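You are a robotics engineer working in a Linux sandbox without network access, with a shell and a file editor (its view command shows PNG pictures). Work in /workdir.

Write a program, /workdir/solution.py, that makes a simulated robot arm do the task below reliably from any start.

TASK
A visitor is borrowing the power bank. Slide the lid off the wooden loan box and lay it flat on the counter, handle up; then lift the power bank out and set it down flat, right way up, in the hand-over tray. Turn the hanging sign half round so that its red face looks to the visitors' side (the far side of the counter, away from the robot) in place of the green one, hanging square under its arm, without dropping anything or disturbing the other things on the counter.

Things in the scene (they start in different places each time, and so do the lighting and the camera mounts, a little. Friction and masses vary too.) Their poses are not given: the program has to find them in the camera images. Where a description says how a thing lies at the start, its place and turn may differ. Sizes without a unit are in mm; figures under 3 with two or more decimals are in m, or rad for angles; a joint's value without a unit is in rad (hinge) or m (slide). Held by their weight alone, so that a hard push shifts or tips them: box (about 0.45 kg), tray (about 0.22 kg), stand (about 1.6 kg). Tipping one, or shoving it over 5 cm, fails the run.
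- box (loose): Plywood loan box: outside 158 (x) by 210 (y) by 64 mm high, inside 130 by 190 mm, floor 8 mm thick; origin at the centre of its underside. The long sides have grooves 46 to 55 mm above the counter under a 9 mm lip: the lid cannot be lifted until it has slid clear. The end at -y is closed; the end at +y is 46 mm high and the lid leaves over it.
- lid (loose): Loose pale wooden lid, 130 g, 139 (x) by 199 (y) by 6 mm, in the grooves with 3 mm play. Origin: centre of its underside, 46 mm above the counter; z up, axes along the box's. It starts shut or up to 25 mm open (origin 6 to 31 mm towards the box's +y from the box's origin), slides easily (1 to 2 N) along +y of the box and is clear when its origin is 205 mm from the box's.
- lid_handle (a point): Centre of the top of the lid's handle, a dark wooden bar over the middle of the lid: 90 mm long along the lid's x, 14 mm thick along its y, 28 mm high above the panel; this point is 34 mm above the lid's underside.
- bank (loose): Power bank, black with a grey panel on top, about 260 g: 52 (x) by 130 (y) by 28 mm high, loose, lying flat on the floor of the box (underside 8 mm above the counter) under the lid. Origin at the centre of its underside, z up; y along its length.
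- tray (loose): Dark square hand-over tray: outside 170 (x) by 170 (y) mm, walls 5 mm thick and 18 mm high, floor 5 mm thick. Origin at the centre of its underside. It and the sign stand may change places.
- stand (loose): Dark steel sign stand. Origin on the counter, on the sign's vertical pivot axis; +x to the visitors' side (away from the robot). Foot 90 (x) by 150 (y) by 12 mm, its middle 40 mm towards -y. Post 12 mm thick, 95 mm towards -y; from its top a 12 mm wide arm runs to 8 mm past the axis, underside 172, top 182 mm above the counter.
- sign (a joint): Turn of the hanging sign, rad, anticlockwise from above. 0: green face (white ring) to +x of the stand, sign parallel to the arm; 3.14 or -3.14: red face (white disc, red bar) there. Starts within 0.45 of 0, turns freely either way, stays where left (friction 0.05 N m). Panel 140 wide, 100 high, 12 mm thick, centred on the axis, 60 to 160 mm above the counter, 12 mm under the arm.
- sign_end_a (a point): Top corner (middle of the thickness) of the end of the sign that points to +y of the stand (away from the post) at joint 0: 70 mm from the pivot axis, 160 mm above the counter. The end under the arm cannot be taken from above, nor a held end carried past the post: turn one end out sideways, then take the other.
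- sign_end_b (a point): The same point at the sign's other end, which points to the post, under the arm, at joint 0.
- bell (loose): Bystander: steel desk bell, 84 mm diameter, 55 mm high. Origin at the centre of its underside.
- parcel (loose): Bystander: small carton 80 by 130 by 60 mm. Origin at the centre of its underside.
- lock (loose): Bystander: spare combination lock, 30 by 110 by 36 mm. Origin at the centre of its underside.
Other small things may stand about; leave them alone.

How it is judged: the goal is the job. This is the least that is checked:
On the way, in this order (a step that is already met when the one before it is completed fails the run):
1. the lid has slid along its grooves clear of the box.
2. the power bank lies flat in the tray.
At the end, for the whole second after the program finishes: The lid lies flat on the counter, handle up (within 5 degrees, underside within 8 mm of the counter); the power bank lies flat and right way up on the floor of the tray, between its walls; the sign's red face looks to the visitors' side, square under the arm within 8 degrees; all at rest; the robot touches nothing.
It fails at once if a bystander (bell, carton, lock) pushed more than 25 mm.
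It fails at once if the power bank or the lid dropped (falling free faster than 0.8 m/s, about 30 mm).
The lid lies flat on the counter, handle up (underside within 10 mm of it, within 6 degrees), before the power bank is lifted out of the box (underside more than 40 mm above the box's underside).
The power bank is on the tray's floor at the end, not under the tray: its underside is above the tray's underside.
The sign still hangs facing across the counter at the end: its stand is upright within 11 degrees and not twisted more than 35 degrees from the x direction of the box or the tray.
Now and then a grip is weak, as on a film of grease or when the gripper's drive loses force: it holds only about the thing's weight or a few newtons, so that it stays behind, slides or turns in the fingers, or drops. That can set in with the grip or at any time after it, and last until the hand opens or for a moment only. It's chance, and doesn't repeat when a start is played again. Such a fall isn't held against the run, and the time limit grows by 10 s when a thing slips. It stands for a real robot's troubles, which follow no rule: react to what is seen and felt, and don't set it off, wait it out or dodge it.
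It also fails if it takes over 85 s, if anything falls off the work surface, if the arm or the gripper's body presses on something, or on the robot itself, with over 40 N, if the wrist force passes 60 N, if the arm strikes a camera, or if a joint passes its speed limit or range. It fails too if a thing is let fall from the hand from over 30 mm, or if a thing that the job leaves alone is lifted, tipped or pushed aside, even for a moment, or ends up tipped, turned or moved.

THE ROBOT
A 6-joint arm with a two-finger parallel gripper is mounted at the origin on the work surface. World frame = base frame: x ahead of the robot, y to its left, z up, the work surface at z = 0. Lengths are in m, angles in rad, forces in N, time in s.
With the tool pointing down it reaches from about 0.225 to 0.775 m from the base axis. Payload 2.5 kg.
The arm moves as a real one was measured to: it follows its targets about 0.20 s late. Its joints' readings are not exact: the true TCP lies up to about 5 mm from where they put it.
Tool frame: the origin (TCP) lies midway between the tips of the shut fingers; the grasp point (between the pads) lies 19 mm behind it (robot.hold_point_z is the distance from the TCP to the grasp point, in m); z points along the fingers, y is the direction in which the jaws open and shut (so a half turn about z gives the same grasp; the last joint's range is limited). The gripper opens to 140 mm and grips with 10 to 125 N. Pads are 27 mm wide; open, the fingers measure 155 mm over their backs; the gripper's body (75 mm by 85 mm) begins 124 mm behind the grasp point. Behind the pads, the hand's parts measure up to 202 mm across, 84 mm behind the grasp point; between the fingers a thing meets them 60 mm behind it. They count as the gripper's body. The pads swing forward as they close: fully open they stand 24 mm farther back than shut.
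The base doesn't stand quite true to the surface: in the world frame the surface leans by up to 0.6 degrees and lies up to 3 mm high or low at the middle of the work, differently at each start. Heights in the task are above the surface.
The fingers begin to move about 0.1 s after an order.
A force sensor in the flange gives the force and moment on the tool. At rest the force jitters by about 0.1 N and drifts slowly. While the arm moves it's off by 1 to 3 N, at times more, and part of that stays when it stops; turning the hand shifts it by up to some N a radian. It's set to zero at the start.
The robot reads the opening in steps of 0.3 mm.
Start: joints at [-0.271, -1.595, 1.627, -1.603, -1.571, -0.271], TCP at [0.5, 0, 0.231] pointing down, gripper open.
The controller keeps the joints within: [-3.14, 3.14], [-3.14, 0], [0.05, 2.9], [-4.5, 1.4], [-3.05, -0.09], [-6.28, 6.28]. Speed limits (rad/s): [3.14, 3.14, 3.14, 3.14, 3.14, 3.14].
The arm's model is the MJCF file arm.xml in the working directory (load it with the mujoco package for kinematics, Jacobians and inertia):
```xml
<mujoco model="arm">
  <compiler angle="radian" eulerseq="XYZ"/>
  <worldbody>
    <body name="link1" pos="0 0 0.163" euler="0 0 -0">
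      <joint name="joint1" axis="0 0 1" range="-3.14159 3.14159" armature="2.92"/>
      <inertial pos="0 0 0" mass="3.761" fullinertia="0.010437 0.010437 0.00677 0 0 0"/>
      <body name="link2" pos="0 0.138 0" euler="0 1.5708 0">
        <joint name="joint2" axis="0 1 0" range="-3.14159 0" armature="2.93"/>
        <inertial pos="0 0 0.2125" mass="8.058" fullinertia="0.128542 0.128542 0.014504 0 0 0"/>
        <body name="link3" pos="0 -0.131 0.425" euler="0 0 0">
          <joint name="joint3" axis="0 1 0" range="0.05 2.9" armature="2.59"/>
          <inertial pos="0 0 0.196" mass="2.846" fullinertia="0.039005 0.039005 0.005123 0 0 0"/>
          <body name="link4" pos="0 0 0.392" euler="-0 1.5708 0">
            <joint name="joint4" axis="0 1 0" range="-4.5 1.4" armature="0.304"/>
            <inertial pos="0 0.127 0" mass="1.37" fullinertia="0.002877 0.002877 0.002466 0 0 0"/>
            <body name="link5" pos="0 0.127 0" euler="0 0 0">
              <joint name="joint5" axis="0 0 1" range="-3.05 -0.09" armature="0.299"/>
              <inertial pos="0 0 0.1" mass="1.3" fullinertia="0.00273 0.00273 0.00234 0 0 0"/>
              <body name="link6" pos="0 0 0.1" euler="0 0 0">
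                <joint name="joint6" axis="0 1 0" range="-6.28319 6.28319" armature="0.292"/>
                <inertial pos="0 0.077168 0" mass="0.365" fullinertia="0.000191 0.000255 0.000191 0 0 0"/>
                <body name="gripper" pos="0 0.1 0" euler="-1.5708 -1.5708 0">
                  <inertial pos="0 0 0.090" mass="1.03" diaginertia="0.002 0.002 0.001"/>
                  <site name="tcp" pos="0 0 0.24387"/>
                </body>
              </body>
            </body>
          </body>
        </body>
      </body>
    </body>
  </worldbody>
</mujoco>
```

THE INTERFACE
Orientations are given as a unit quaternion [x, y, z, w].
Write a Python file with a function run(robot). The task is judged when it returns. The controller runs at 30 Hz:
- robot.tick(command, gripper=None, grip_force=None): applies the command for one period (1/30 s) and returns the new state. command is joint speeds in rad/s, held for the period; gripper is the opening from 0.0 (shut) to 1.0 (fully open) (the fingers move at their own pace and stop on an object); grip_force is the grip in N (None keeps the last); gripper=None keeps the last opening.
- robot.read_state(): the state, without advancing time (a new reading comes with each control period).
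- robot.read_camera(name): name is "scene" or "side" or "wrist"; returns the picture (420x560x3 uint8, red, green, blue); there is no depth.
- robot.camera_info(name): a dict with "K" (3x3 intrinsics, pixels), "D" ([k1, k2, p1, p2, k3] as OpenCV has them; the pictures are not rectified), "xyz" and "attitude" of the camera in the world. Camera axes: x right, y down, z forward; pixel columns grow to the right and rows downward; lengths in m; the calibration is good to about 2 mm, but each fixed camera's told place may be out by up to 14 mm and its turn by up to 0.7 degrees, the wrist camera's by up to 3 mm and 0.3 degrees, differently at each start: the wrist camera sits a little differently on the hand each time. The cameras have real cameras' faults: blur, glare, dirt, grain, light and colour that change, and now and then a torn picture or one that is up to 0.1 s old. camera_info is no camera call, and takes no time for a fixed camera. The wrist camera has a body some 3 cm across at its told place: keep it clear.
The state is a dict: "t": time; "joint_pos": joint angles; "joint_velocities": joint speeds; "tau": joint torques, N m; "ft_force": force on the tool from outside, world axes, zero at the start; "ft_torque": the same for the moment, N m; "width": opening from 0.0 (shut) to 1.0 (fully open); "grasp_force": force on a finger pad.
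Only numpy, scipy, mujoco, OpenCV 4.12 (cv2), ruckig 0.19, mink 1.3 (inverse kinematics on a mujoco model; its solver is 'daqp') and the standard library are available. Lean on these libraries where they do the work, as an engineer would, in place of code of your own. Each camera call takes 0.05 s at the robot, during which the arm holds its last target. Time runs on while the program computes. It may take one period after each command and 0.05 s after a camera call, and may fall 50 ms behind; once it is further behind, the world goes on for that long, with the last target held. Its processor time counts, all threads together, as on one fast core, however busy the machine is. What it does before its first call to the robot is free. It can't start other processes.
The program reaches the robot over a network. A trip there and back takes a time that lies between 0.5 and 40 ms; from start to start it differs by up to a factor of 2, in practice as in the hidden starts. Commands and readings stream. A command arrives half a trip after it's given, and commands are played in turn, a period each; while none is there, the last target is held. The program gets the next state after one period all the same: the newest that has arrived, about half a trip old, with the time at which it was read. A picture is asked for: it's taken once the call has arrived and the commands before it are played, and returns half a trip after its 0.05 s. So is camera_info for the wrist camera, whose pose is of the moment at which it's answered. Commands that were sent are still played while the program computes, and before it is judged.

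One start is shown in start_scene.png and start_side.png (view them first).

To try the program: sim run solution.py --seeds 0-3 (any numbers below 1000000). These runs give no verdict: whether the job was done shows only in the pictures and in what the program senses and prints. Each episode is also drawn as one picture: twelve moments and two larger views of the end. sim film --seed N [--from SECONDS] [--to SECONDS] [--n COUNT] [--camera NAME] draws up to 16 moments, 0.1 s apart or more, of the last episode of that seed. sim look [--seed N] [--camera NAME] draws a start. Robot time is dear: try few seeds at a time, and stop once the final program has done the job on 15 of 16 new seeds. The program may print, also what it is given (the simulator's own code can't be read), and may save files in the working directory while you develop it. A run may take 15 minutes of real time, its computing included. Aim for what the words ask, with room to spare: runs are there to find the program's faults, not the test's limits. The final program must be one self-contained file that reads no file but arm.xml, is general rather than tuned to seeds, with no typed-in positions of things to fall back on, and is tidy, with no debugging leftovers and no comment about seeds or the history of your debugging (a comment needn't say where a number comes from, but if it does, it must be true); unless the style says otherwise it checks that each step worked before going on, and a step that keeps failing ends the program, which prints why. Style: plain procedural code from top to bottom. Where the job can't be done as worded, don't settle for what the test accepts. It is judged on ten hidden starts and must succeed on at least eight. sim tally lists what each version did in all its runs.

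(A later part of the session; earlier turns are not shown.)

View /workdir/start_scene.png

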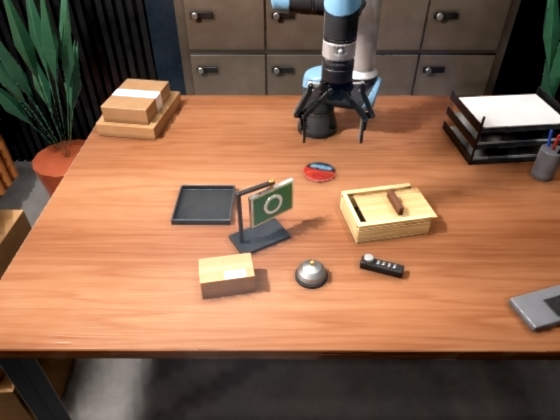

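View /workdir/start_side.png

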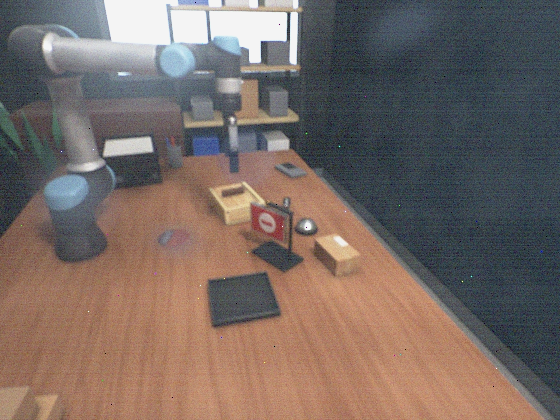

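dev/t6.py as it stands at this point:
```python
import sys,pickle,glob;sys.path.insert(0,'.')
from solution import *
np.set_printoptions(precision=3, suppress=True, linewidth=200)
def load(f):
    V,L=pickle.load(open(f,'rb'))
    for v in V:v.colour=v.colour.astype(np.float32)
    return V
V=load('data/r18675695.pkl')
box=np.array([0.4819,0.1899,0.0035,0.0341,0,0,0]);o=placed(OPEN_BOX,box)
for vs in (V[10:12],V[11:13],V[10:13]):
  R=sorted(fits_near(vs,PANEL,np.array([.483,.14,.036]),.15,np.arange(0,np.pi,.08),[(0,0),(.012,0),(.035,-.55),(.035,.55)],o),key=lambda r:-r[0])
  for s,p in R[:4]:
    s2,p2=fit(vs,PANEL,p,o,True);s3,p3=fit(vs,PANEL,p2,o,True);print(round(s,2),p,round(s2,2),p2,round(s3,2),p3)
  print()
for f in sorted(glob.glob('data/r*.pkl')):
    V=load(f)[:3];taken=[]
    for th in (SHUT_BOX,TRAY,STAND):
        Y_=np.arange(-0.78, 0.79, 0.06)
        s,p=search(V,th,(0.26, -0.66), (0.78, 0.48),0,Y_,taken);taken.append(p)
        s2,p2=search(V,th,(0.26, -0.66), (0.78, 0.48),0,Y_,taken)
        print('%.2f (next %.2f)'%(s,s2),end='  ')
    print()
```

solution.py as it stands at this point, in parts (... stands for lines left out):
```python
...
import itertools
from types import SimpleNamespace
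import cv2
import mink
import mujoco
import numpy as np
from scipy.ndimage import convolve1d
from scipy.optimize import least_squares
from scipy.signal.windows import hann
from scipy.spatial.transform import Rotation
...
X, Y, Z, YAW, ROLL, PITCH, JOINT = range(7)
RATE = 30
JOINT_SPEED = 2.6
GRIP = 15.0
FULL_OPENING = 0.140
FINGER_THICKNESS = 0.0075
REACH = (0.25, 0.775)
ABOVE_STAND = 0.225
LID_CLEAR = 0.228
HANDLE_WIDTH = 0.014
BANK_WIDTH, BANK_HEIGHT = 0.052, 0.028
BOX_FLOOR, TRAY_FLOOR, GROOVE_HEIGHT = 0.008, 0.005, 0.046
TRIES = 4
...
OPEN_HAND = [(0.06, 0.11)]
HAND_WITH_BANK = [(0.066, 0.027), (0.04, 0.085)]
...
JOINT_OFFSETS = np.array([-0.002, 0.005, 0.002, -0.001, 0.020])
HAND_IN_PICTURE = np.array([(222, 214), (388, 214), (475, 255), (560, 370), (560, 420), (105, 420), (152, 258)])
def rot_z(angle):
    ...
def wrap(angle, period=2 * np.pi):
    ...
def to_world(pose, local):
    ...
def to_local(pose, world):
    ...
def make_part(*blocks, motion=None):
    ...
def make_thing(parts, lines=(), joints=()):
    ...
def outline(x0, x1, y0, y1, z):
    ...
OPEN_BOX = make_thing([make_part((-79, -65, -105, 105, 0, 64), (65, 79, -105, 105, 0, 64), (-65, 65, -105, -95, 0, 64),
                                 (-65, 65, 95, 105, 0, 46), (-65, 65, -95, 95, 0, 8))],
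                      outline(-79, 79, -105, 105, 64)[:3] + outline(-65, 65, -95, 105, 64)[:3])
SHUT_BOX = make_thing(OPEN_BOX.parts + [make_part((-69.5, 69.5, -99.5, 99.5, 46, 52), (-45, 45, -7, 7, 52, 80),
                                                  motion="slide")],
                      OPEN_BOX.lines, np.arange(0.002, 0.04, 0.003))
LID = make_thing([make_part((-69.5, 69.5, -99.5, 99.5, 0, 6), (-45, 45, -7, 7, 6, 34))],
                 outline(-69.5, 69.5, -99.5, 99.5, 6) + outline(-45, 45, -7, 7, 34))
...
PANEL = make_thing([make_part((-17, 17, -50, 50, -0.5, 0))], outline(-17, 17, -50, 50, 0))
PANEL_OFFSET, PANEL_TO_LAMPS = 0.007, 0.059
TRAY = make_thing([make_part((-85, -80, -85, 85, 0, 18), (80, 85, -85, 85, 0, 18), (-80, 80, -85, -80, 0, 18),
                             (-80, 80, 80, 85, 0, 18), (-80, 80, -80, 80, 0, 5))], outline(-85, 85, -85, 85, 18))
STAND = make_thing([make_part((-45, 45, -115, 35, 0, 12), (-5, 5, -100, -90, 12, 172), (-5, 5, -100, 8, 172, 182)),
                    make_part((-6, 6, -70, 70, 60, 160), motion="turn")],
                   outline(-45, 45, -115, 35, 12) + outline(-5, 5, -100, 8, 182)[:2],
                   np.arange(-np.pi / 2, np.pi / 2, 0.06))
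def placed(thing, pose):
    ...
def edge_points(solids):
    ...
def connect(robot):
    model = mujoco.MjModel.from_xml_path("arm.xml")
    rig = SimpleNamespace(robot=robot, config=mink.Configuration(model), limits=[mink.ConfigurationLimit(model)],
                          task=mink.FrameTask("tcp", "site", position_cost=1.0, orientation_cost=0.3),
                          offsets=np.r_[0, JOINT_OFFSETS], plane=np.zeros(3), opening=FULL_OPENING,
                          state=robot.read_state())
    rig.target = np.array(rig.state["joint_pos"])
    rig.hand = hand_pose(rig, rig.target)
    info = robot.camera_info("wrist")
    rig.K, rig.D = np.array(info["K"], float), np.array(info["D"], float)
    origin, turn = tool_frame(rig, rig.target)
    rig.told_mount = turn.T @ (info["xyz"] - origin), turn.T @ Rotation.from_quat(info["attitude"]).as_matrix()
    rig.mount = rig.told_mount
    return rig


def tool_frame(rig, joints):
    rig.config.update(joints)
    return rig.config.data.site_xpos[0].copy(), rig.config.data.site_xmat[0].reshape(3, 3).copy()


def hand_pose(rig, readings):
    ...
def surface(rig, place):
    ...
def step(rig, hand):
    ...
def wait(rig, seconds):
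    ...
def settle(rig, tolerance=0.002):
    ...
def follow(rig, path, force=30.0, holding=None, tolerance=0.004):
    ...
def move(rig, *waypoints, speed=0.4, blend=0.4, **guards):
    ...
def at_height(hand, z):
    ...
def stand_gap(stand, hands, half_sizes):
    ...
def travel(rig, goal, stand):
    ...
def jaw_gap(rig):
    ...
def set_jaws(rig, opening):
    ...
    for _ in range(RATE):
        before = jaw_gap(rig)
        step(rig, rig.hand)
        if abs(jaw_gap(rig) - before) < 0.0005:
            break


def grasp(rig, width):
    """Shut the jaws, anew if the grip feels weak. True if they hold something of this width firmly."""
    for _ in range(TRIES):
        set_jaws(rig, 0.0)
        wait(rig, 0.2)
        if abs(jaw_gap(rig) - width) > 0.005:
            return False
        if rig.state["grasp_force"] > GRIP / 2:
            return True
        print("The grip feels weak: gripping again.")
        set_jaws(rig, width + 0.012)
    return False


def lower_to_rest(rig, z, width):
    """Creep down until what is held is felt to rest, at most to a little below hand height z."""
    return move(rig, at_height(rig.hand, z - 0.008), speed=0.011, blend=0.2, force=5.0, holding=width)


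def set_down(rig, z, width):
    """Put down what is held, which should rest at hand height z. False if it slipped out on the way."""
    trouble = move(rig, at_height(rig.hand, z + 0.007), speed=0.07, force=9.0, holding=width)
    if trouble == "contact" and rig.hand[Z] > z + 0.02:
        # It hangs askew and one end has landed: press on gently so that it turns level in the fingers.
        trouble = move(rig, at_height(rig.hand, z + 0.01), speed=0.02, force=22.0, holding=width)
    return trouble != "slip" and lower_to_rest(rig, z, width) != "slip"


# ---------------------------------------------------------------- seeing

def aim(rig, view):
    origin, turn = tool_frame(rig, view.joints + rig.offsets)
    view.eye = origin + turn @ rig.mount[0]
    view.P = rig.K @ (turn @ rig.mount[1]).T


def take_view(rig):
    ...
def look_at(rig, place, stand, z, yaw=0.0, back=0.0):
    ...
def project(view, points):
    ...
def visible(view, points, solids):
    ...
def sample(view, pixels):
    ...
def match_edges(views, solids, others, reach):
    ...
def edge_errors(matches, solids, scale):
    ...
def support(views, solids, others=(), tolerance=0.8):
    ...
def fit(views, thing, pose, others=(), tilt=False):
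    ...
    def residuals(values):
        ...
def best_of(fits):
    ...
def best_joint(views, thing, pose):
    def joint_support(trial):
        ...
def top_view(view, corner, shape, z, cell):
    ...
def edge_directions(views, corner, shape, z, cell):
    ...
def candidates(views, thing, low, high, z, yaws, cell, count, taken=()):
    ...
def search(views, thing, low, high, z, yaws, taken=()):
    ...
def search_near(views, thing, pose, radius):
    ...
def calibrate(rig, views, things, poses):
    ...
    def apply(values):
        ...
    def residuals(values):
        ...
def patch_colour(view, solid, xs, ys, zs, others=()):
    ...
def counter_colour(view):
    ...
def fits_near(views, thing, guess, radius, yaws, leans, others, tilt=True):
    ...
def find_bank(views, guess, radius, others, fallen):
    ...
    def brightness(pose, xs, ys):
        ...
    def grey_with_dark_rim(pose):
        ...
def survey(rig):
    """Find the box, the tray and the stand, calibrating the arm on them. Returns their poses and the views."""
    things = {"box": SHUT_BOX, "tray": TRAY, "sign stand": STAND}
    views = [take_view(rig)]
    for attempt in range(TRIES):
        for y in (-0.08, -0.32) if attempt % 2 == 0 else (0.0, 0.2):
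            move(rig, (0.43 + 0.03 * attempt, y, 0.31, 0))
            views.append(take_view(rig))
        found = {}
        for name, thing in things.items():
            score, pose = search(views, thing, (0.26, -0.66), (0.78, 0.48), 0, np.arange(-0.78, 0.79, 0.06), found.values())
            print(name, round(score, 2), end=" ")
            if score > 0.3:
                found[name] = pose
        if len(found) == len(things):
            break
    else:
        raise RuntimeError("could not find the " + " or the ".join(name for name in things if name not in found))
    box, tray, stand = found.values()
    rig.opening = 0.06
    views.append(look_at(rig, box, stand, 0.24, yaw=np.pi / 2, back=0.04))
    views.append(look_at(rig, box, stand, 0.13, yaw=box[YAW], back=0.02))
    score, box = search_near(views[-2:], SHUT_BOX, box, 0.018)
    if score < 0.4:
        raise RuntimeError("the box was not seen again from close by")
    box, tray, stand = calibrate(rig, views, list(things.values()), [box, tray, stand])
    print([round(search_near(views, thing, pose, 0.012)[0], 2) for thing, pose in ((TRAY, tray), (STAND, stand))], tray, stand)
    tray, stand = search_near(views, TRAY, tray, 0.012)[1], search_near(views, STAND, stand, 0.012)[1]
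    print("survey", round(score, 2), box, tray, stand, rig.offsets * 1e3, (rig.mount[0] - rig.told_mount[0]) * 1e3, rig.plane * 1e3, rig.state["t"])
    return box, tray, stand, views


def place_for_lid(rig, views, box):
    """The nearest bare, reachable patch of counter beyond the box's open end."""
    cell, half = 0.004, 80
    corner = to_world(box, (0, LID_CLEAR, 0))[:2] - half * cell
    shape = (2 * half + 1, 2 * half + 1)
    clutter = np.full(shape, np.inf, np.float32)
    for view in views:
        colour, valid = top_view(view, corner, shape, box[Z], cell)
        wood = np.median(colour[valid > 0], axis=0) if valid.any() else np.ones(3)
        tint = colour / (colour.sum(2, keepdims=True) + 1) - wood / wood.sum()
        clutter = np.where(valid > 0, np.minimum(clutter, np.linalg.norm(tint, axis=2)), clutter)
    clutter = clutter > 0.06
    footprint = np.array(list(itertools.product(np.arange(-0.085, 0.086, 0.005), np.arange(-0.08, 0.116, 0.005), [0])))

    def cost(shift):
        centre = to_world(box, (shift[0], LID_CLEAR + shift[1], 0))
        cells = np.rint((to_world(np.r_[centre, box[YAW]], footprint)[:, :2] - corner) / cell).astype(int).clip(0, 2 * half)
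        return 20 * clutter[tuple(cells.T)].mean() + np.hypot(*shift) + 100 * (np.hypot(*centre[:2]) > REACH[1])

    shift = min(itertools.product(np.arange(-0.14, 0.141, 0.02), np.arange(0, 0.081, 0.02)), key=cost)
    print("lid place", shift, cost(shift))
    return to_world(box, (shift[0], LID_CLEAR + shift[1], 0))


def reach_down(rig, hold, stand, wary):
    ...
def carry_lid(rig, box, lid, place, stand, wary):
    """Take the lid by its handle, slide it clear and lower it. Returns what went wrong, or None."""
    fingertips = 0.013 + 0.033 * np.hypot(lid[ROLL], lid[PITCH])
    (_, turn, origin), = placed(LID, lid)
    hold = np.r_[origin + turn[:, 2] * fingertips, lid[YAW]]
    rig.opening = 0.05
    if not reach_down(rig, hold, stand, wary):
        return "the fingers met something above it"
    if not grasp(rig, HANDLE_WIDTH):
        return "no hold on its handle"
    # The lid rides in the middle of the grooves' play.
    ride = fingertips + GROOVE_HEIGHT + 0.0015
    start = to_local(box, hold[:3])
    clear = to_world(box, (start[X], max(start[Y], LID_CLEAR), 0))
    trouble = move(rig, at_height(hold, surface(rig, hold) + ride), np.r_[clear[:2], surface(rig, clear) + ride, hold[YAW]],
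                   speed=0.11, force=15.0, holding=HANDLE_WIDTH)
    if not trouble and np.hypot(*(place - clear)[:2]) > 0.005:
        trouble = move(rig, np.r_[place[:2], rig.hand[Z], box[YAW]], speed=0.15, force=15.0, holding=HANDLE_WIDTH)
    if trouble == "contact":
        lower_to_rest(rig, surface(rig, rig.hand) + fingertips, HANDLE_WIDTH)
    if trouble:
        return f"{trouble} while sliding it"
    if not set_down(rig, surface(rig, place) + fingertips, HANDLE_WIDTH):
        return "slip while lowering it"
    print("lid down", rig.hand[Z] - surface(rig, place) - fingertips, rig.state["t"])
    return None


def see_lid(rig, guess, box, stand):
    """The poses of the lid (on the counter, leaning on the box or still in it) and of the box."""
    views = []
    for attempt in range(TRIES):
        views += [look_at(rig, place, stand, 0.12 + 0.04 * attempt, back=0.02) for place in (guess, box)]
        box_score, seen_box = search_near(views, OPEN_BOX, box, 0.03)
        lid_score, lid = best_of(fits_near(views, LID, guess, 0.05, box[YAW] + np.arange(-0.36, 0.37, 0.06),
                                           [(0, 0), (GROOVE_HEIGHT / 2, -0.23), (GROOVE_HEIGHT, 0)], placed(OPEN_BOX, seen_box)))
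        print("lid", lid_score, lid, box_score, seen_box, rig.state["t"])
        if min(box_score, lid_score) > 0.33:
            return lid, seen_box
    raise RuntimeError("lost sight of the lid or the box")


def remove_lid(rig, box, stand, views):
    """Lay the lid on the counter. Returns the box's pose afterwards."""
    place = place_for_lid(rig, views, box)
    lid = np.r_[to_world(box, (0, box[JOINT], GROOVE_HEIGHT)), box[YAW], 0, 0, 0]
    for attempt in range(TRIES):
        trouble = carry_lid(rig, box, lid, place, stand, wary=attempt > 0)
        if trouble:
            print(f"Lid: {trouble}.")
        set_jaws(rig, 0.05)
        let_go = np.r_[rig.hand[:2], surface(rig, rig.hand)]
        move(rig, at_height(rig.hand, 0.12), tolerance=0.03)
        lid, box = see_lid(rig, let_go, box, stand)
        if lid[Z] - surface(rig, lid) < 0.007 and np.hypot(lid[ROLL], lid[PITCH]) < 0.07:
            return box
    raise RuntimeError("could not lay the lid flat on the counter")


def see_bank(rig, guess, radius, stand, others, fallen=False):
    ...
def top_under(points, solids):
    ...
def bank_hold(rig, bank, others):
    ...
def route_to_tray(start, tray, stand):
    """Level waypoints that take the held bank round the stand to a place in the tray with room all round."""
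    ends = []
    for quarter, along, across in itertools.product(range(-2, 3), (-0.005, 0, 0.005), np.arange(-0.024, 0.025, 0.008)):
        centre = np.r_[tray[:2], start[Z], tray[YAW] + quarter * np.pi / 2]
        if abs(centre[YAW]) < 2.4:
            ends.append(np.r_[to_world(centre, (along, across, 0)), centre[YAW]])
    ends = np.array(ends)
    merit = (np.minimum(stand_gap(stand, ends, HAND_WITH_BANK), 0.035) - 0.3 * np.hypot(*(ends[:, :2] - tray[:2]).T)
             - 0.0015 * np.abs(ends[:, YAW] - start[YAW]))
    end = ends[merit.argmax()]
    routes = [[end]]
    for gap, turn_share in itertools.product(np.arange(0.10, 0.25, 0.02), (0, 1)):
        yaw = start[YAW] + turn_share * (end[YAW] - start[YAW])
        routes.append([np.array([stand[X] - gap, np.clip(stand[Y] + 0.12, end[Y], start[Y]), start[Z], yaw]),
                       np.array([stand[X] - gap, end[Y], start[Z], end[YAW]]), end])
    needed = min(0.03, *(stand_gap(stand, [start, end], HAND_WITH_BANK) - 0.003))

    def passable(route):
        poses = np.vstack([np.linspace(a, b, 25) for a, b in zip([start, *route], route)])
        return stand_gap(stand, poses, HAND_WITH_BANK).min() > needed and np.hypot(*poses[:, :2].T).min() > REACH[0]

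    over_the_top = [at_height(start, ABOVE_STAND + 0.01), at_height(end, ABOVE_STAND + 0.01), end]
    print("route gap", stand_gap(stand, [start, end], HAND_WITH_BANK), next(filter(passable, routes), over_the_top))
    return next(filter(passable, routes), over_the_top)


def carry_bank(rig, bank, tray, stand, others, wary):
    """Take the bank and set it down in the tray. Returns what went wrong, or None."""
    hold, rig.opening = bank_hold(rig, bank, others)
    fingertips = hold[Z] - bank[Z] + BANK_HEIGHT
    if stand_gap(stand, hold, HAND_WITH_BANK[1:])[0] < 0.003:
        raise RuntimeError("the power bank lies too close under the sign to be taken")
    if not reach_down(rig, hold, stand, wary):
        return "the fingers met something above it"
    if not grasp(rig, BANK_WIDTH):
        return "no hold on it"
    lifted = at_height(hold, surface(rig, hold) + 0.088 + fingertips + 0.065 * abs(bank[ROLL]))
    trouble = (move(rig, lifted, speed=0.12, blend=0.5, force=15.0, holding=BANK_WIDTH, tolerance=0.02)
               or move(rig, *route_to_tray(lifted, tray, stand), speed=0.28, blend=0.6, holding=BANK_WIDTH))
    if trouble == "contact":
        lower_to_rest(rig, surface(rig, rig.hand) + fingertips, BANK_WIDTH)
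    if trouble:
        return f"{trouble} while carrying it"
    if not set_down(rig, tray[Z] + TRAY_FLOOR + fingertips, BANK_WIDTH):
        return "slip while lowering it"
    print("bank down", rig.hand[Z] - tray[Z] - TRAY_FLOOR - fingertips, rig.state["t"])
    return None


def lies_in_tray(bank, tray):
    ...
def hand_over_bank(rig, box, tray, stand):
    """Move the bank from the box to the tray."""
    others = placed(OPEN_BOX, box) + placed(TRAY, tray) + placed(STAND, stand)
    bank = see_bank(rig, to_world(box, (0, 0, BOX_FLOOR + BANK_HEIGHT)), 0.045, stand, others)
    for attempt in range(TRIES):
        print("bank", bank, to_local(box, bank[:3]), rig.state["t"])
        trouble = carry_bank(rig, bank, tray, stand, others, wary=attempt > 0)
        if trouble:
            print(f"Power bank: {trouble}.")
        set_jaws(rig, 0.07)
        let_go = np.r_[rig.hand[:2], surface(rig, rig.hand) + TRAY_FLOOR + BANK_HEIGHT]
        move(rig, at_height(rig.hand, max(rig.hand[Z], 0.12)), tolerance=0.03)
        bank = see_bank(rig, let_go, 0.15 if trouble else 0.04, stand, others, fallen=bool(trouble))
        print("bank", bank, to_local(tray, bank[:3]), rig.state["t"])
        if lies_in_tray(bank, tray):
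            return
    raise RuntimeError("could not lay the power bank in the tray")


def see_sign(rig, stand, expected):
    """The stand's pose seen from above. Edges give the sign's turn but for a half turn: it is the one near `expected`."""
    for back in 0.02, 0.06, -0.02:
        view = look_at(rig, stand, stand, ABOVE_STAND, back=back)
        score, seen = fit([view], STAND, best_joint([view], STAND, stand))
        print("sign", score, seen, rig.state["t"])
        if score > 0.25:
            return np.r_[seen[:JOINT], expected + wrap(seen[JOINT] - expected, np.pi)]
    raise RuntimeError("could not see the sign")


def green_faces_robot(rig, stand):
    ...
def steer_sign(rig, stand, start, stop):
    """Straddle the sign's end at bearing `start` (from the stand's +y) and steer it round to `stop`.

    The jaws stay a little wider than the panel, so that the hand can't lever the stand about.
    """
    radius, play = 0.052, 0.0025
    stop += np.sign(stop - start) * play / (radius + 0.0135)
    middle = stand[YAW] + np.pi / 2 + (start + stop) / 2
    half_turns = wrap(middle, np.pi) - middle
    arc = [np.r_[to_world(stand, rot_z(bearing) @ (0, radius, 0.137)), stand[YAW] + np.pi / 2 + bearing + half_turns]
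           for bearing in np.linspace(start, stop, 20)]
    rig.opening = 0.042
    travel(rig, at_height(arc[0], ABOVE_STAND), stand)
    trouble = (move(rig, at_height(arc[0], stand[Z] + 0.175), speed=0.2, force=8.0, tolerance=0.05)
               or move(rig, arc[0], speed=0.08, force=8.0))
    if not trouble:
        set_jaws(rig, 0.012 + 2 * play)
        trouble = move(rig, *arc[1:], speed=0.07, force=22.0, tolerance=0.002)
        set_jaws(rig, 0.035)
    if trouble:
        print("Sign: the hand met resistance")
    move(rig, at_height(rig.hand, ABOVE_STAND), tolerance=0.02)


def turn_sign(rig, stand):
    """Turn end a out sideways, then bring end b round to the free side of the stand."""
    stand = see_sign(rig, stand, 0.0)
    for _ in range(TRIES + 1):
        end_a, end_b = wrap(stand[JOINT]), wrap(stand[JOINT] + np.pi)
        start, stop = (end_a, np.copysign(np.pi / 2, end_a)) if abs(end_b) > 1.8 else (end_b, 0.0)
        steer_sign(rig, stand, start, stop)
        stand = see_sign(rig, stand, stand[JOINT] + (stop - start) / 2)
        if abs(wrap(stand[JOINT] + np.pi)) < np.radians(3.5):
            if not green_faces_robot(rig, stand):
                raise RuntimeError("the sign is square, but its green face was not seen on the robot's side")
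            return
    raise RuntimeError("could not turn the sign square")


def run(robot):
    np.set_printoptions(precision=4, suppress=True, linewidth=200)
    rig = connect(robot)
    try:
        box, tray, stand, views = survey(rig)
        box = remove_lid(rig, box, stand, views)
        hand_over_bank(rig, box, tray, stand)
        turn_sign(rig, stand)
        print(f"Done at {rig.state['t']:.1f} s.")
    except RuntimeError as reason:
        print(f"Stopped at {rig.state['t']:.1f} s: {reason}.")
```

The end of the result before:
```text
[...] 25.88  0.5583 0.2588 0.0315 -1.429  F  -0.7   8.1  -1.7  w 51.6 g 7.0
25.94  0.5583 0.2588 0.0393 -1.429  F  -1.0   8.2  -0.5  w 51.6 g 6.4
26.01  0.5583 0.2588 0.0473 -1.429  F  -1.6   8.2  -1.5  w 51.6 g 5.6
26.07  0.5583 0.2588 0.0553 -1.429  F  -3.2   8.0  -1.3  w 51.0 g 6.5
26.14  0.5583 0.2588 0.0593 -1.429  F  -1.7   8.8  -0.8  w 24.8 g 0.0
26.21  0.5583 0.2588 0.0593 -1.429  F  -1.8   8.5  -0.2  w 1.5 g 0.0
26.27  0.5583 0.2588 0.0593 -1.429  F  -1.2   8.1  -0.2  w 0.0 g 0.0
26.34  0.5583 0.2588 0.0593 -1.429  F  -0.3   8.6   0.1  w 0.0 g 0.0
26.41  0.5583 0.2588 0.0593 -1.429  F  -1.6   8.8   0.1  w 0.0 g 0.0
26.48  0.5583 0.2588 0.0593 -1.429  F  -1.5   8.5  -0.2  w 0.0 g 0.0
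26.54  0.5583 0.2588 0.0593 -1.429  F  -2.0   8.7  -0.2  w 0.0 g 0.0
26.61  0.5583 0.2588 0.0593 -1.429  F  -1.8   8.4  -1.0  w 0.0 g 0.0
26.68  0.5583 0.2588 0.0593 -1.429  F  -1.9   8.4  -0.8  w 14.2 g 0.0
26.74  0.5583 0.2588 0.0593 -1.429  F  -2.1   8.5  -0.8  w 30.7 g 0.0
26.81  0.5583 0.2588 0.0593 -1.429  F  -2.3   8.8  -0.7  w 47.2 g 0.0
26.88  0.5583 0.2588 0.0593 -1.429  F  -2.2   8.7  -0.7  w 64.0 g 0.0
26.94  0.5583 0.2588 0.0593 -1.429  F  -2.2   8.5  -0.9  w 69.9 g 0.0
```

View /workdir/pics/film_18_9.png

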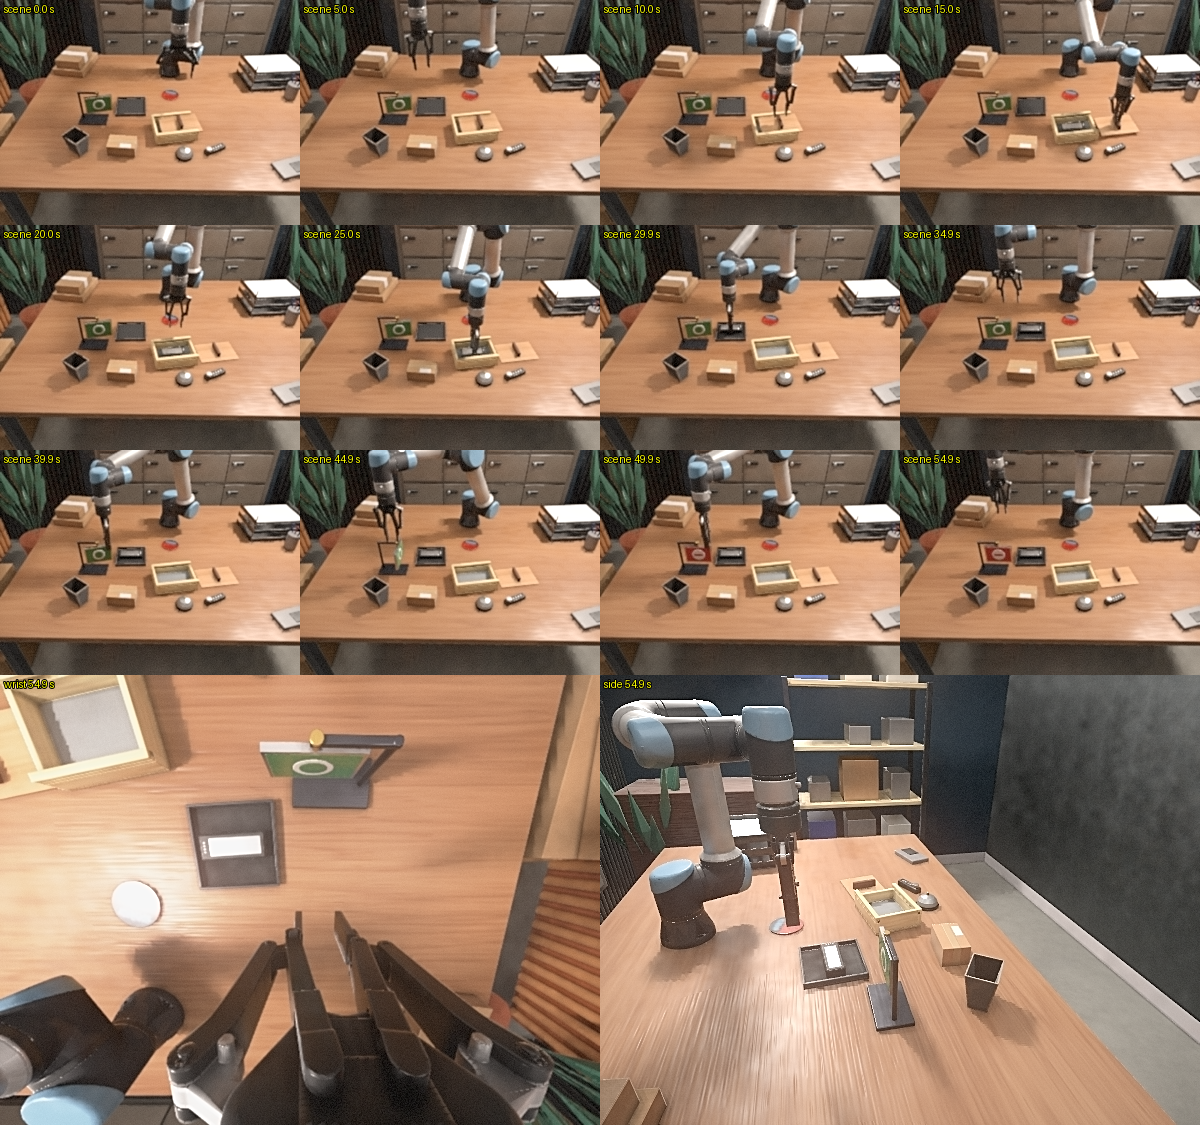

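```bash
cd /workdir; python - <<'E'
import re
s=open('solution.py').read()
def rep(a,b):
    global s
    assert s.count(a)==1,a
    s=s.replace(a,b)
def between(a,b,new):
    global s
    i=s.index(a);j=s.index(b,i)
    s=s[:i]+new+s[j:]
between('def set_down','# ---------------------------------------------------------------- seeing','''def set_down(rig, z, width):
    """Put down what is held, which should rest at hand height z. False if it slipped out on the way.

    The creep starts high enough for a thing that has slid down to the fingertips.
    """
    trouble = move(rig, at_height(rig.hand, z + 0.021), speed=0.08, force=9.0, holding=width, tolerance=0.008)
    if trouble == "contact":
        # It hangs askew and one end has landed: press on gently so that it turns level in the fingers.
        trouble = move(rig, at_height(rig.hand, z + 0.012), speed=0.015, force=22.0, holding=width)
    return trouble != "slip" and lower_to_rest(rig, z, width) != "slip"


''')
rep('''        if rig.state["grasp_force"] > GRIP / 2:
''','''        if grip_is_firm(rig):
''')
rep('''def grasp(''','''def grip_is_firm(rig):
    return rig.state["grasp_force"] > 0.7 * GRIP


def grasp(''')
rep('''    trouble = (move(rig, lifted, speed=0.12, blend=0.5, force=15.0, holding=BANK_WIDTH, tolerance=0.02)
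               or move(rig, *route_to_tray(lifted, tray, stand), speed=0.28, blend=0.6, holding=BANK_WIDTH))
''','''    trouble = move(rig, lifted, speed=0.12, blend=0.5, force=15.0, holding=BANK_WIDTH, tolerance=0.02)
    if not trouble and not grip_is_firm(rig):
        set_down(rig, hold[Z], BANK_WIDTH)
        return "the grip went weak, so it was put back"
    trouble = trouble or move(rig, *route_to_tray(lifted, tray, stand), speed=0.28, blend=0.6, holding=BANK_WIDTH)
''')
between('    print([round(search_near','    return box, tray, stand, views','''    stand = fit(views, STAND, best_joint(views, STAND, stand))[1]
''')
between('def place_for_lid','    footprint =','''def clutter_map(views, corner, shape, z, cell):
    """Cells of the counter that no view shows in the colour of bare wood."""
    difference = np.full(shape, np.inf)
    for view in views:
        colour, valid = top_view(view, corner, shape, z, cell)
        wood = counter_colour(view)
        tint = np.linalg.norm(colour / (colour.sum(2, keepdims=True) + 1) - wood / wood.sum(), axis=2)
        difference = np.where(valid > 0, np.minimum(difference, tint), difference)
    return difference > 0.05


def place_for_lid(views, box):
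    """The nearest bare, reachable patch of counter beyond the box's open end."""
    cell, half = 0.004, 80
    corner = to_world(box, (0, LID_CLEAR, 0))[:2] - half * cell
    clutter = clutter_map(views, corner, (2 * half + 1, 2 * half + 1), box[Z], cell)
''')
rep("place_for_lid(rig, views, box)","place_for_lid(views, box)")
# progress messages in place of the development prints
rep('''            print(name, round(score, 2), end=" ")
''','')
for key in ('"lid place"','"lid down"','"lid", lid_score','"  panel"','"  tint"','"  lamps"','"pads"','"route gap"','"bank down"','"bank", bank','"sign", score','"face"'):
    s,n=re.subn(r' *print\('+re.escape(key)+r'.*\n','',s);assert n,key
rep('''    np.set_printoptions(precision=4, suppress=True, linewidth=200)
''','')
rep('''< 0.07:
            return box
''','''< 0.07:
            report(rig, "the lid lies flat on the counter")
            return box
''')
rep('''        if lies_in_tray(bank, tray):
''','''        if lies_in_tray(bank, tray):
            report(rig, f"the power bank lies in the tray, {1000 * np.hypot(*(bank - tray)[:2]):.0f} mm from its middle")
''')
rep('''        if abs(wrap(stand[JOINT] + np.pi)) < np.radians(3.5):
''','''        off_square = abs(np.degrees(wrap(stand[JOINT] + np.pi)))
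        if off_square < 3.5:
''')
rep('''robot's side")
            return
''','''robot's side")
            report(rig, f"the sign shows red to the visitors, {off_square:.1f} degrees off square")
            return
''')
rep('''        print(f"Done at {rig.state['t']:.1f} s.")
''','')
rep('''print(f"Stopped at {rig.state['t']:.1f} s: {reason}.")''','''report(rig, f"stopped: {reason}")''')
rep('''print(f"Lid: {trouble}.")''','''report(rig, f"trouble with the lid: {trouble}")''')
rep('''print(f"Power bank: {trouble}.")''','''report(rig, f"trouble with the power bank: {trouble}")''')
rep('''print("Sign: the hand met resistance")''','''report(rig, "trouble with the sign: the hand met resistance")''')
rep('''print("The grip feels weak: gripping again.")''','''report(rig, "the grip feels weak: gripping again")''')
rep('''def tool_frame(''','''def report(rig, text):
    print(f"{rig.state['t']:5.1f} s  {text}")


def tool_frame(''')
rep('''opening=FULL_OPENING,
                          state=robot.read_state())''','''opening=FULL_OPENING,
                          state=robot.read_state())''')
open('solution.py','w').write(s)
E
cat > dev/t7.py <<'E'
import sys,pickle,glob;sys.path.insert(0,'.')
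from solution import *
o=[]
for f in sorted(glob.glob('data/r*.pkl'))[-9:]:
    V=pickle.load(open(f,'rb'))[0][:5]
    for v in V:v.colour=v.colour.astype(np.float32)
    c=clutter_map(V,np.array([.1,-.2]),(200,230),0,.004)
    im=np.clip(top_view(V[0],np.array([.1,-.2]),(200,230),0,.004)[0],0,255).astype(np.uint8)[:,:,::-1].copy()
    im[c]=im[c]//2+np.uint8([120,0,120]);o.append(cv2.resize(im,None,fx=2,fy=2))
cv2.imwrite('m.png',np.vstack([np.hstack(o[i:i+3]) for i in (0,3,6)]))
E
python dev/t7.py
```

View /workdir/m.png

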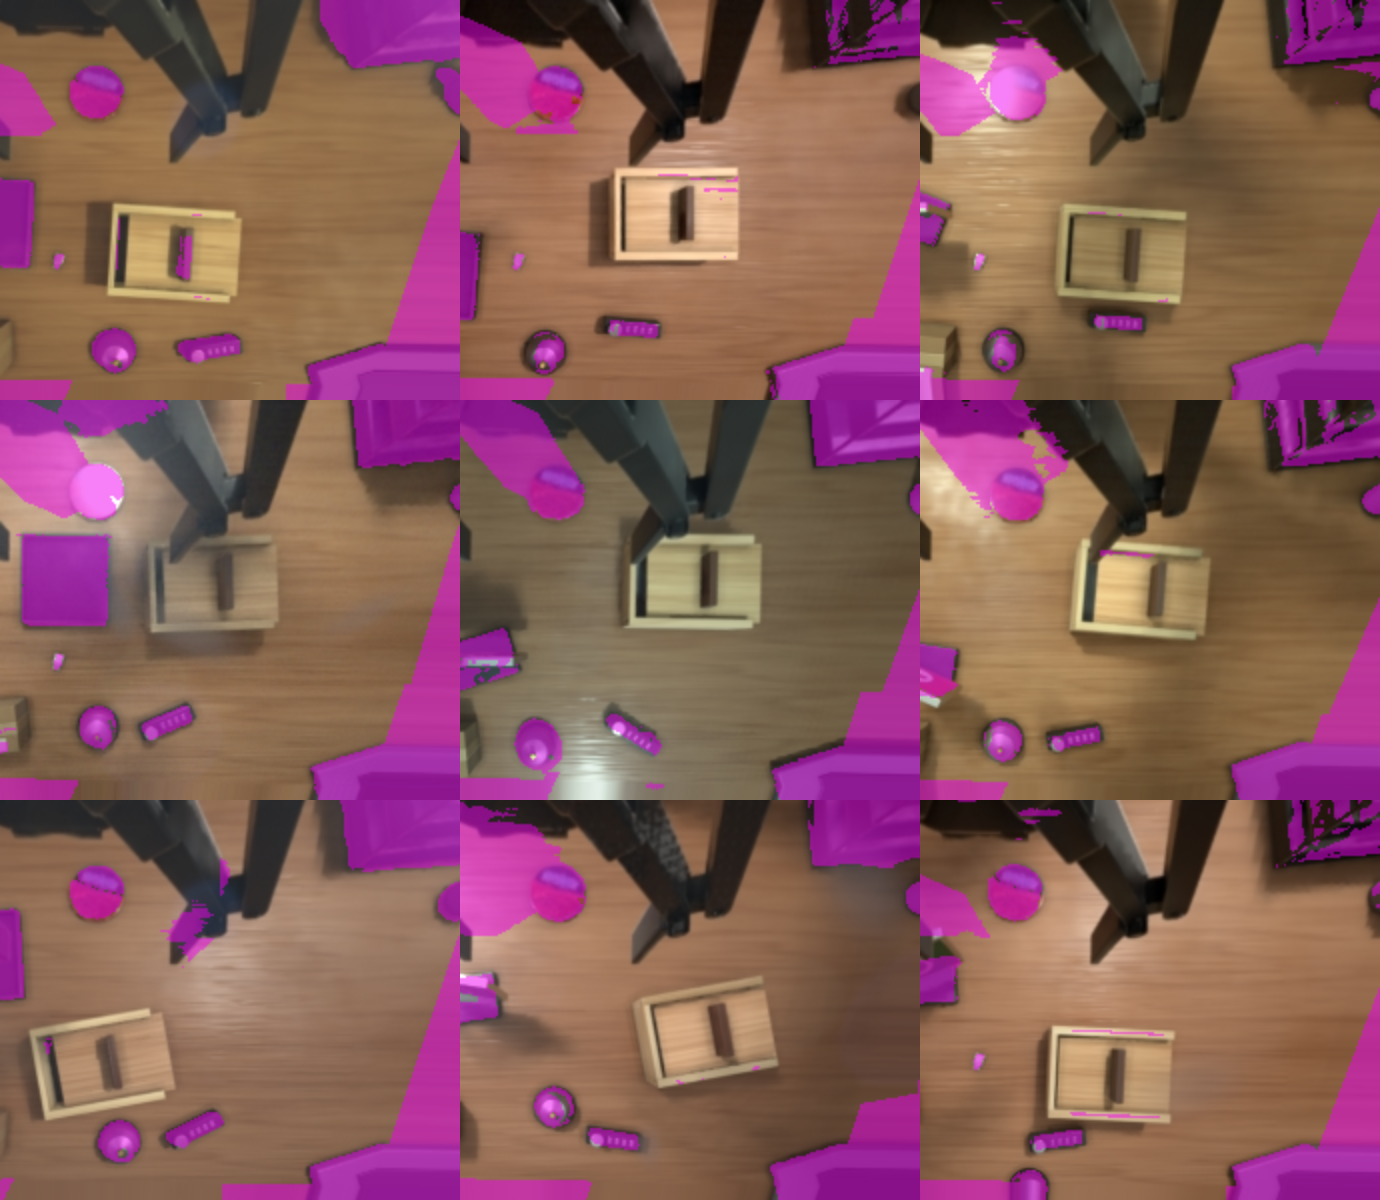

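```bash
cd /workdir; python -m pyflakes solution.py 2>&1 | head; grep -n "print(" solution.py; awk 'length>125{print FILENAME": "FNR": "length}' solution.py; sed -n '/the job$/,$p' solution.py
```

```text
142:    print(f"{rig.state['t']:5.1f} s  {text}")
solution.py: 499: 126
solution.py: 540: 126
solution.py: 658: 129
solution.py: 711: 128
# ---------------------------------------------------------------- the job

def survey(rig):
    """Find the box, the tray and the stand, calibrating the arm on them. Returns their poses and the views."""
    things = {"box": SHUT_BOX, "tray": TRAY, "sign stand": STAND}
    views = [take_view(rig)]
    for attempt in range(TRIES):
        for y in (-0.08, -0.32) if attempt % 2 == 0 else (0.0, 0.2):
            move(rig, (0.43 + 0.03 * attempt, y, 0.31, 0))
            views.append(take_view(rig))
        found = {}
        for name, thing in things.items():
            score, pose = search(views, thing, (0.26, -0.66), (0.78, 0.48), 0, np.arange(-0.78, 0.79, 0.06), found.values())
            if score > 0.3:
                found[name] = pose
        if len(found) == len(things):
            break
    else:
        raise RuntimeError("could not find the " + " or the ".join(name for name in things if name not in found))
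    box, tray, stand = found.values()
    rig.opening = 0.06
    views.append(look_at(rig, box, stand, 0.24, yaw=np.pi / 2, back=0.04))
    views.append(look_at(rig, box, stand, 0.13, yaw=box[YAW], back=0.02))
    score, box = search_near(views[-2:], SHUT_BOX, box, 0.018)
    if score < 0.4:
        raise RuntimeError("the box was not seen again from close by")
    box, tray, stand = calibrate(rig, views, list(things.values()), [box, tray, stand])
    stand = fit(views, STAND, best_joint(views, STAND, stand))[1]
    return box, tray, stand, views


def clutter_map(views, corner, shape, z, cell):
    """Cells of the counter that no view shows in the colour of bare wood."""
    difference = np.full(shape, np.inf)
    for view in views:
        colour, valid = top_view(view, corner, shape, z, cell)
        wood = counter_colour(view)
        tint = np.linalg.norm(colour / (colour.sum(2, keepdims=True) + 1) - wood / wood.sum(), axis=2)
        difference = np.where(valid > 0, np.minimum(difference, tint), difference)
    return difference > 0.05


def place_for_lid(views, box):
    """The nearest bare, reachable patch of counter beyond the box's open end."""
    cell, half = 0.004, 80
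    corner = to_world(box, (0, LID_CLEAR, 0))[:2] - half * cell
    clutter = clutter_map(views, corner, (2 * half + 1, 2 * half + 1), box[Z], cell)
    footprint = np.array(list(itertools.product(np.arange(-0.085, 0.086, 0.005), np.arange(-0.08, 0.116, 0.005), [0])))

    def cost(shift):
        centre = to_world(box, (shift[0], LID_CLEAR + shift[1], 0))
        cells = np.rint((to_world(np.r_[centre, box[YAW]], footprint)[:, :2] - corner) / cell).astype(int).clip(0, 2 * half)
        return 20 * clutter[tuple(cells.T)].mean() + np.hypot(*shift) + 100 * (np.hypot(*centre[:2]) > REACH[1])

    shift = min(itertools.product(np.arange(-0.14, 0.141, 0.02), np.arange(0, 0.081, 0.02)), key=cost)
    return to_world(box, (shift[0], LID_CLEAR + shift[1], 0))


def reach_down(rig, hold, stand, wary):
    """Bring the open fingers down to a hold, creeping the last of the way if `wary`. False if they meet something."""
    travel(rig, at_height(hold, max(hold[Z] + 0.04, surface(rig, hold) + 0.085)), stand)
    if wary and move(rig, at_height(hold, hold[Z] + 0.022), speed=0.08, force=8.0):
        return False
    return not move(rig, hold, speed=0.014 if wary else 0.08, force=8.0, tolerance=0.002)


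def carry_lid(rig, box, lid, place, stand, wary):
    """Take the lid by its handle, slide it clear and lower it. Returns what went wrong, or None."""
    fingertips = 0.013 + 0.033 * np.hypot(lid[ROLL], lid[PITCH])
    (_, turn, origin), = placed(LID, lid)
    hold = np.r_[origin + turn[:, 2] * fingertips, lid[YAW]]
    rig.opening = 0.05
    if not reach_down(rig, hold, stand, wary):
        return "the fingers met something above it"
    if not grasp(rig, HANDLE_WIDTH):
        return "no hold on its handle"
    # The lid rides in the middle of the grooves' play.
    ride = fingertips + GROOVE_HEIGHT + 0.0015
    start = to_local(box, hold[:3])
    clear = to_world(box, (start[X], max(start[Y], LID_CLEAR), 0))
    trouble = move(rig, at_height(hold, surface(rig, hold) + ride), np.r_[clear[:2], surface(rig, clear) + ride, hold[YAW]],
                   speed=0.11, force=15.0, holding=HANDLE_WIDTH)
    if not trouble and np.hypot(*(place - clear)[:2]) > 0.005:
        trouble = move(rig, np.r_[place[:2], rig.hand[Z], box[YAW]], speed=0.15, force=15.0, holding=HANDLE_WIDTH)
    if trouble == "contact":
        lower_to_rest(rig, surface(rig, rig.hand) + fingertips, HANDLE_WIDTH)
    if trouble:
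        return f"{trouble} while sliding it"
    if not set_down(rig, surface(rig, place) + fingertips, HANDLE_WIDTH):
        return "slip while lowering it"
    return None


def see_lid(rig, guess, box, stand):
    """The poses of the lid (on the counter, leaning on the box or still in it) and of the box."""
    views = []
    for attempt in range(TRIES):
        views += [look_at(rig, place, stand, 0.12 + 0.04 * attempt, back=0.02) for place in (guess, box)]
        box_score, seen_box = search_near(views, OPEN_BOX, box, 0.03)
        lid_score, lid = best_of(fits_near(views, LID, guess, 0.05, box[YAW] + np.arange(-0.36, 0.37, 0.06),
                                           [(0, 0), (GROOVE_HEIGHT / 2, -0.23), (GROOVE_HEIGHT, 0)], placed(OPEN_BOX, seen_box)))
        if min(box_score, lid_score) > 0.33:
            return lid, seen_box
    raise RuntimeError("lost sight of the lid or the box")


def remove_lid(rig, box, stand, views):
    """Lay the lid on the counter. Returns the box's pose afterwards."""
    place = place_for_lid(views, box)
    lid = np.r_[to_world(box, (0, box[JOINT], GROOVE_HEIGHT)), box[YAW], 0, 0, 0]
    for attempt in range(TRIES):
        trouble = carry_lid(rig, box, lid, place, stand, wary=attempt > 0)
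        if trouble:
            report(rig, f"trouble with the lid: {trouble}")
        set_jaws(rig, 0.05)
        let_go = np.r_[rig.hand[:2], surface(rig, rig.hand)]
        move(rig, at_height(rig.hand, 0.12), tolerance=0.03)
        lid, box = see_lid(rig, let_go, box, stand)
        if lid[Z] - surface(rig, lid) < 0.007 and np.hypot(lid[ROLL], lid[PITCH]) < 0.07:
            report(rig, "the lid lies flat on the counter")
            return box
    raise RuntimeError("could not lay the lid flat on the counter")


def see_bank(rig, guess, radius, stand, others, fallen=False):
    """Look for the bank, from more sides if need be. One that has fallen may lean, which takes two views to see."""
    views = []
    for z, yaw, back in (0.12, 0.0, 0.02), (0.15, 0.6, 0.09), (0.24, -0.6, 0.06), (0.24, 0.0, -0.03):
        views.append(look_at(rig, guess, stand, z, yaw, back))
        if len(views) > 1 or not fallen:
            bank = find_bank(views[-2:], guess, radius, others, fallen or len(views) > 1)
            if bank is not None:
                return bank
    raise RuntimeError("could not see the power bank lying right way up")


def top_under(points, solids):
    """For each point (x, y), the height of the highest solid there, the hanging ones included."""
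    top = np.full(len(points), -np.inf)
    for part, turn, origin in solids:
        local = ((points - origin[:2]) @ turn[:2, :2])[:, None]
        inside = ((local > part.low[:, :2]) & (local < part.high[:, :2])).all(2)
        top = np.maximum(top, np.where(inside, origin[Z] + part.high[:, Z], -np.inf).max(1))
    return top


def bank_hold(rig, bank, others):
    """The hand pose and the opening with which to take the bank, as low as leaves both fingers room beside it."""
    (_, turn, origin), = placed(PANEL, bank)
    middle = np.r_[origin - turn[:, 2] * BANK_HEIGHT / 2, wrap(bank[YAW] + np.pi / 2, np.pi)]
    distances = np.arange(0.029, 0.061, 0.001)
    floors = []
    for side in -1, 1:
        beside = [top_under(to_world(middle, [(x, side * d, 0) for d in distances])[:, :2], others) for x in (-0.016, 0, 0.016)]
        floors.append(np.maximum.accumulate(np.max(beside, axis=0)).clip(surface(rig, middle)))
    for z in middle[Z] + np.arange(-0.008, 0.0081, 0.002):
        rooms = [distances[floor < z - 0.005].max(initial=0) - FINGER_THICKNESS - BANK_WIDTH / 2 for floor in floors]
        if min(rooms) > 0.005:
            right, left = (BANK_WIDTH + np.array(rooms)) / 2
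            return np.r_[to_world(middle, (0, (left - right) / 2, z - middle[Z])), middle[YAW]], left + right
    raise RuntimeError("no room for the fingers beside the power bank")


def route_to_tray(start, tray, stand):
    """Level waypoints that take the held bank round the stand to a place in the tray with room all round."""
    ends = []
    for quarter, along, across in itertools.product(range(-2, 3), (-0.005, 0, 0.005), np.arange(-0.024, 0.025, 0.008)):
        centre = np.r_[tray[:2], start[Z], tray[YAW] + quarter * np.pi / 2]
        if abs(centre[YAW]) < 2.4:
            ends.append(np.r_[to_world(centre, (along, across, 0)), centre[YAW]])
    ends = np.array(ends)
    merit = (np.minimum(stand_gap(stand, ends, HAND_WITH_BANK), 0.035) - 0.3 * np.hypot(*(ends[:, :2] - tray[:2]).T)
             - 0.0015 * np.abs(ends[:, YAW] - start[YAW]))
    end = ends[merit.argmax()]
    routes = [[end]]
    for gap, turn_share in itertools.product(np.arange(0.10, 0.25, 0.02), (0, 1)):
        yaw = start[YAW] + turn_share * (end[YAW] - start[YAW])
        routes.append([np.array([stand[X] - gap, np.clip(stand[Y] + 0.12, end[Y], start[Y]), start[Z], yaw]),
                       np.array([stand[X] - gap, end[Y], start[Z], end[YAW]]), end])
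    needed = min(0.03, *(stand_gap(stand, [start, end], HAND_WITH_BANK) - 0.003))

    def passable(route):
        poses = np.vstack([np.linspace(a, b, 25) for a, b in zip([start, *route], route)])
        return stand_gap(stand, poses, HAND_WITH_BANK).min() > needed and np.hypot(*poses[:, :2].T).min() > REACH[0]

    over_the_top = [at_height(start, ABOVE_STAND + 0.01), at_height(end, ABOVE_STAND + 0.01), end]
    return next(filter(passable, routes), over_the_top)


def carry_bank(rig, bank, tray, stand, others, wary):
    """Take the bank and set it down in the tray. Returns what went wrong, or None."""
    hold, rig.opening = bank_hold(rig, bank, others)
    fingertips = hold[Z] - bank[Z] + BANK_HEIGHT
    if stand_gap(stand, hold, HAND_WITH_BANK[1:])[0] < 0.003:
        raise RuntimeError("the power bank lies too close under the sign to be taken")
    if not reach_down(rig, hold, stand, wary):
        return "the fingers met something above it"
    if not grasp(rig, BANK_WIDTH):
        return "no hold on it"
    lifted = at_height(hold, surface(rig, hold) + 0.088 + fingertips + 0.065 * abs(bank[ROLL]))
    trouble = move(rig, lifted, speed=0.12, blend=0.5, force=15.0, holding=BANK_WIDTH, tolerance=0.02)
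    if not trouble and not grip_is_firm(rig):
        set_down(rig, hold[Z], BANK_WIDTH)
        return "the grip went weak, so it was put back"
    trouble = trouble or move(rig, *route_to_tray(lifted, tray, stand), speed=0.28, blend=0.6, holding=BANK_WIDTH)
    if trouble == "contact":
        lower_to_rest(rig, surface(rig, rig.hand) + fingertips, BANK_WIDTH)
    if trouble:
        return f"{trouble} while carrying it"
    if not set_down(rig, tray[Z] + TRAY_FLOOR + fingertips, BANK_WIDTH):
        return "slip while lowering it"
    return None


def lies_in_tray(bank, tray):
    corners = to_local(tray, to_world(bank, list(itertools.product((-0.026, 0.026), (-0.065, 0.065), [-BANK_HEIGHT]))))
    return (np.abs(corners[:, :2]).max() < 0.081 and corners[0, Z] < TRAY_FLOOR + 0.006
            and np.hypot(bank[ROLL], bank[PITCH]) < 0.07)


def hand_over_bank(rig, box, tray, stand):
    """Move the bank from the box to the tray."""
    others = placed(OPEN_BOX, box) + placed(TRAY, tray) + placed(STAND, stand)
    bank = see_bank(rig, to_world(box, (0, 0, BOX_FLOOR + BANK_HEIGHT)), 0.045, stand, others)
    for attempt in range(TRIES):
        trouble = carry_bank(rig, bank, tray, stand, others, wary=attempt > 0)
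        if trouble:
            report(rig, f"trouble with the power bank: {trouble}")
        set_jaws(rig, 0.07)
        let_go = np.r_[rig.hand[:2], surface(rig, rig.hand) + TRAY_FLOOR + BANK_HEIGHT]
        move(rig, at_height(rig.hand, max(rig.hand[Z], 0.12)), tolerance=0.03)
        bank = see_bank(rig, let_go, 0.15 if trouble else 0.04, stand, others, fallen=bool(trouble))
        if lies_in_tray(bank, tray):
            report(rig, f"the power bank lies in the tray, {1000 * np.hypot(*(bank - tray)[:2]):.0f} mm from its middle")
            return
    raise RuntimeError("could not lay the power bank in the tray")


def see_sign(rig, stand, expected):
    """The stand's pose seen from above. Edges give the sign's turn but for a half turn: it is the one near `expected`."""
    for back in 0.02, 0.06, -0.02:
        view = look_at(rig, stand, stand, ABOVE_STAND, back=back)
        score, seen = fit([view], STAND, best_joint([view], STAND, stand))
        if score > 0.25:
            return np.r_[seen[:JOINT], expected + wrap(seen[JOINT] - expected, np.pi)]
    raise RuntimeError("could not see the sign")


def green_faces_robot(rig, stand):
    """Whether the face on the robot's side is less red than the counter, which it mirrors in part."""
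    view = look_at(rig, stand, stand, ABOVE_STAND + 0.02, back=0.12)
    solids = placed(STAND, stand)
    _, turn, origin = solids[1]
    side = np.sign((view.eye - origin) @ turn[:, 0])
    face = patch_colour(view, solids[1], [side * 0.006], (-0.058, -0.05, 0.05, 0.058), np.arange(0.075, 0.15, 0.01), solids)
    red, green, _ = face / counter_colour(view)
    return green > red


def steer_sign(rig, stand, start, stop):
    """Straddle the sign's end at bearing `start` (from the stand's +y) and steer it round to `stop`.

    The jaws stay a little wider than the panel, so that the hand can't lever the stand about.
    """
    radius, play = 0.052, 0.0025
    stop += np.sign(stop - start) * play / (radius + 0.0135)
    middle = stand[YAW] + np.pi / 2 + (start + stop) / 2
    half_turns = wrap(middle, np.pi) - middle
    arc = [np.r_[to_world(stand, rot_z(bearing) @ (0, radius, 0.137)), stand[YAW] + np.pi / 2 + bearing + half_turns]
           for bearing in np.linspace(start, stop, 20)]
    rig.opening = 0.042
    travel(rig, at_height(arc[0], ABOVE_STAND), stand)
    trouble = (move(rig, at_height(arc[0], stand[Z] + 0.175), speed=0.2, force=8.0, tolerance=0.05)
               or move(rig, arc[0], speed=0.08, force=8.0))
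    if not trouble:
        set_jaws(rig, 0.012 + 2 * play)
        trouble = move(rig, *arc[1:], speed=0.07, force=22.0, tolerance=0.002)
        set_jaws(rig, 0.035)
    if trouble:
        report(rig, "trouble with the sign: the hand met resistance")
    move(rig, at_height(rig.hand, ABOVE_STAND), tolerance=0.02)


def turn_sign(rig, stand):
    """Turn end a out sideways, then bring end b round to the free side of the stand."""
    stand = see_sign(rig, stand, 0.0)
    for _ in range(TRIES + 1):
        end_a, end_b = wrap(stand[JOINT]), wrap(stand[JOINT] + np.pi)
        start, stop = (end_a, np.copysign(np.pi / 2, end_a)) if abs(end_b) > 1.8 else (end_b, 0.0)
        steer_sign(rig, stand, start, stop)
        stand = see_sign(rig, stand, stand[JOINT] + (stop - start) / 2)
        off_square = abs(np.degrees(wrap(stand[JOINT] + np.pi)))
        if off_square < 3.5:
            if not green_faces_robot(rig, stand):
                raise RuntimeError("the sign is square, but its green face was not seen on the robot's side")
            report(rig, f"the sign shows red to the visitors, {off_square:.1f} degrees off square")
            return
    raise RuntimeError("could not turn the sign square")


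def run(robot):
    rig = connect(robot)
    try:
        box, tray, stand, views = survey(rig)
        box = remove_lid(rig, box, stand, views)
        hand_over_bank(rig, box, tray, stand)
        turn_sign(rig, stand)
    except RuntimeError as reason:
        report(rig, f"stopped: {reason}")
```

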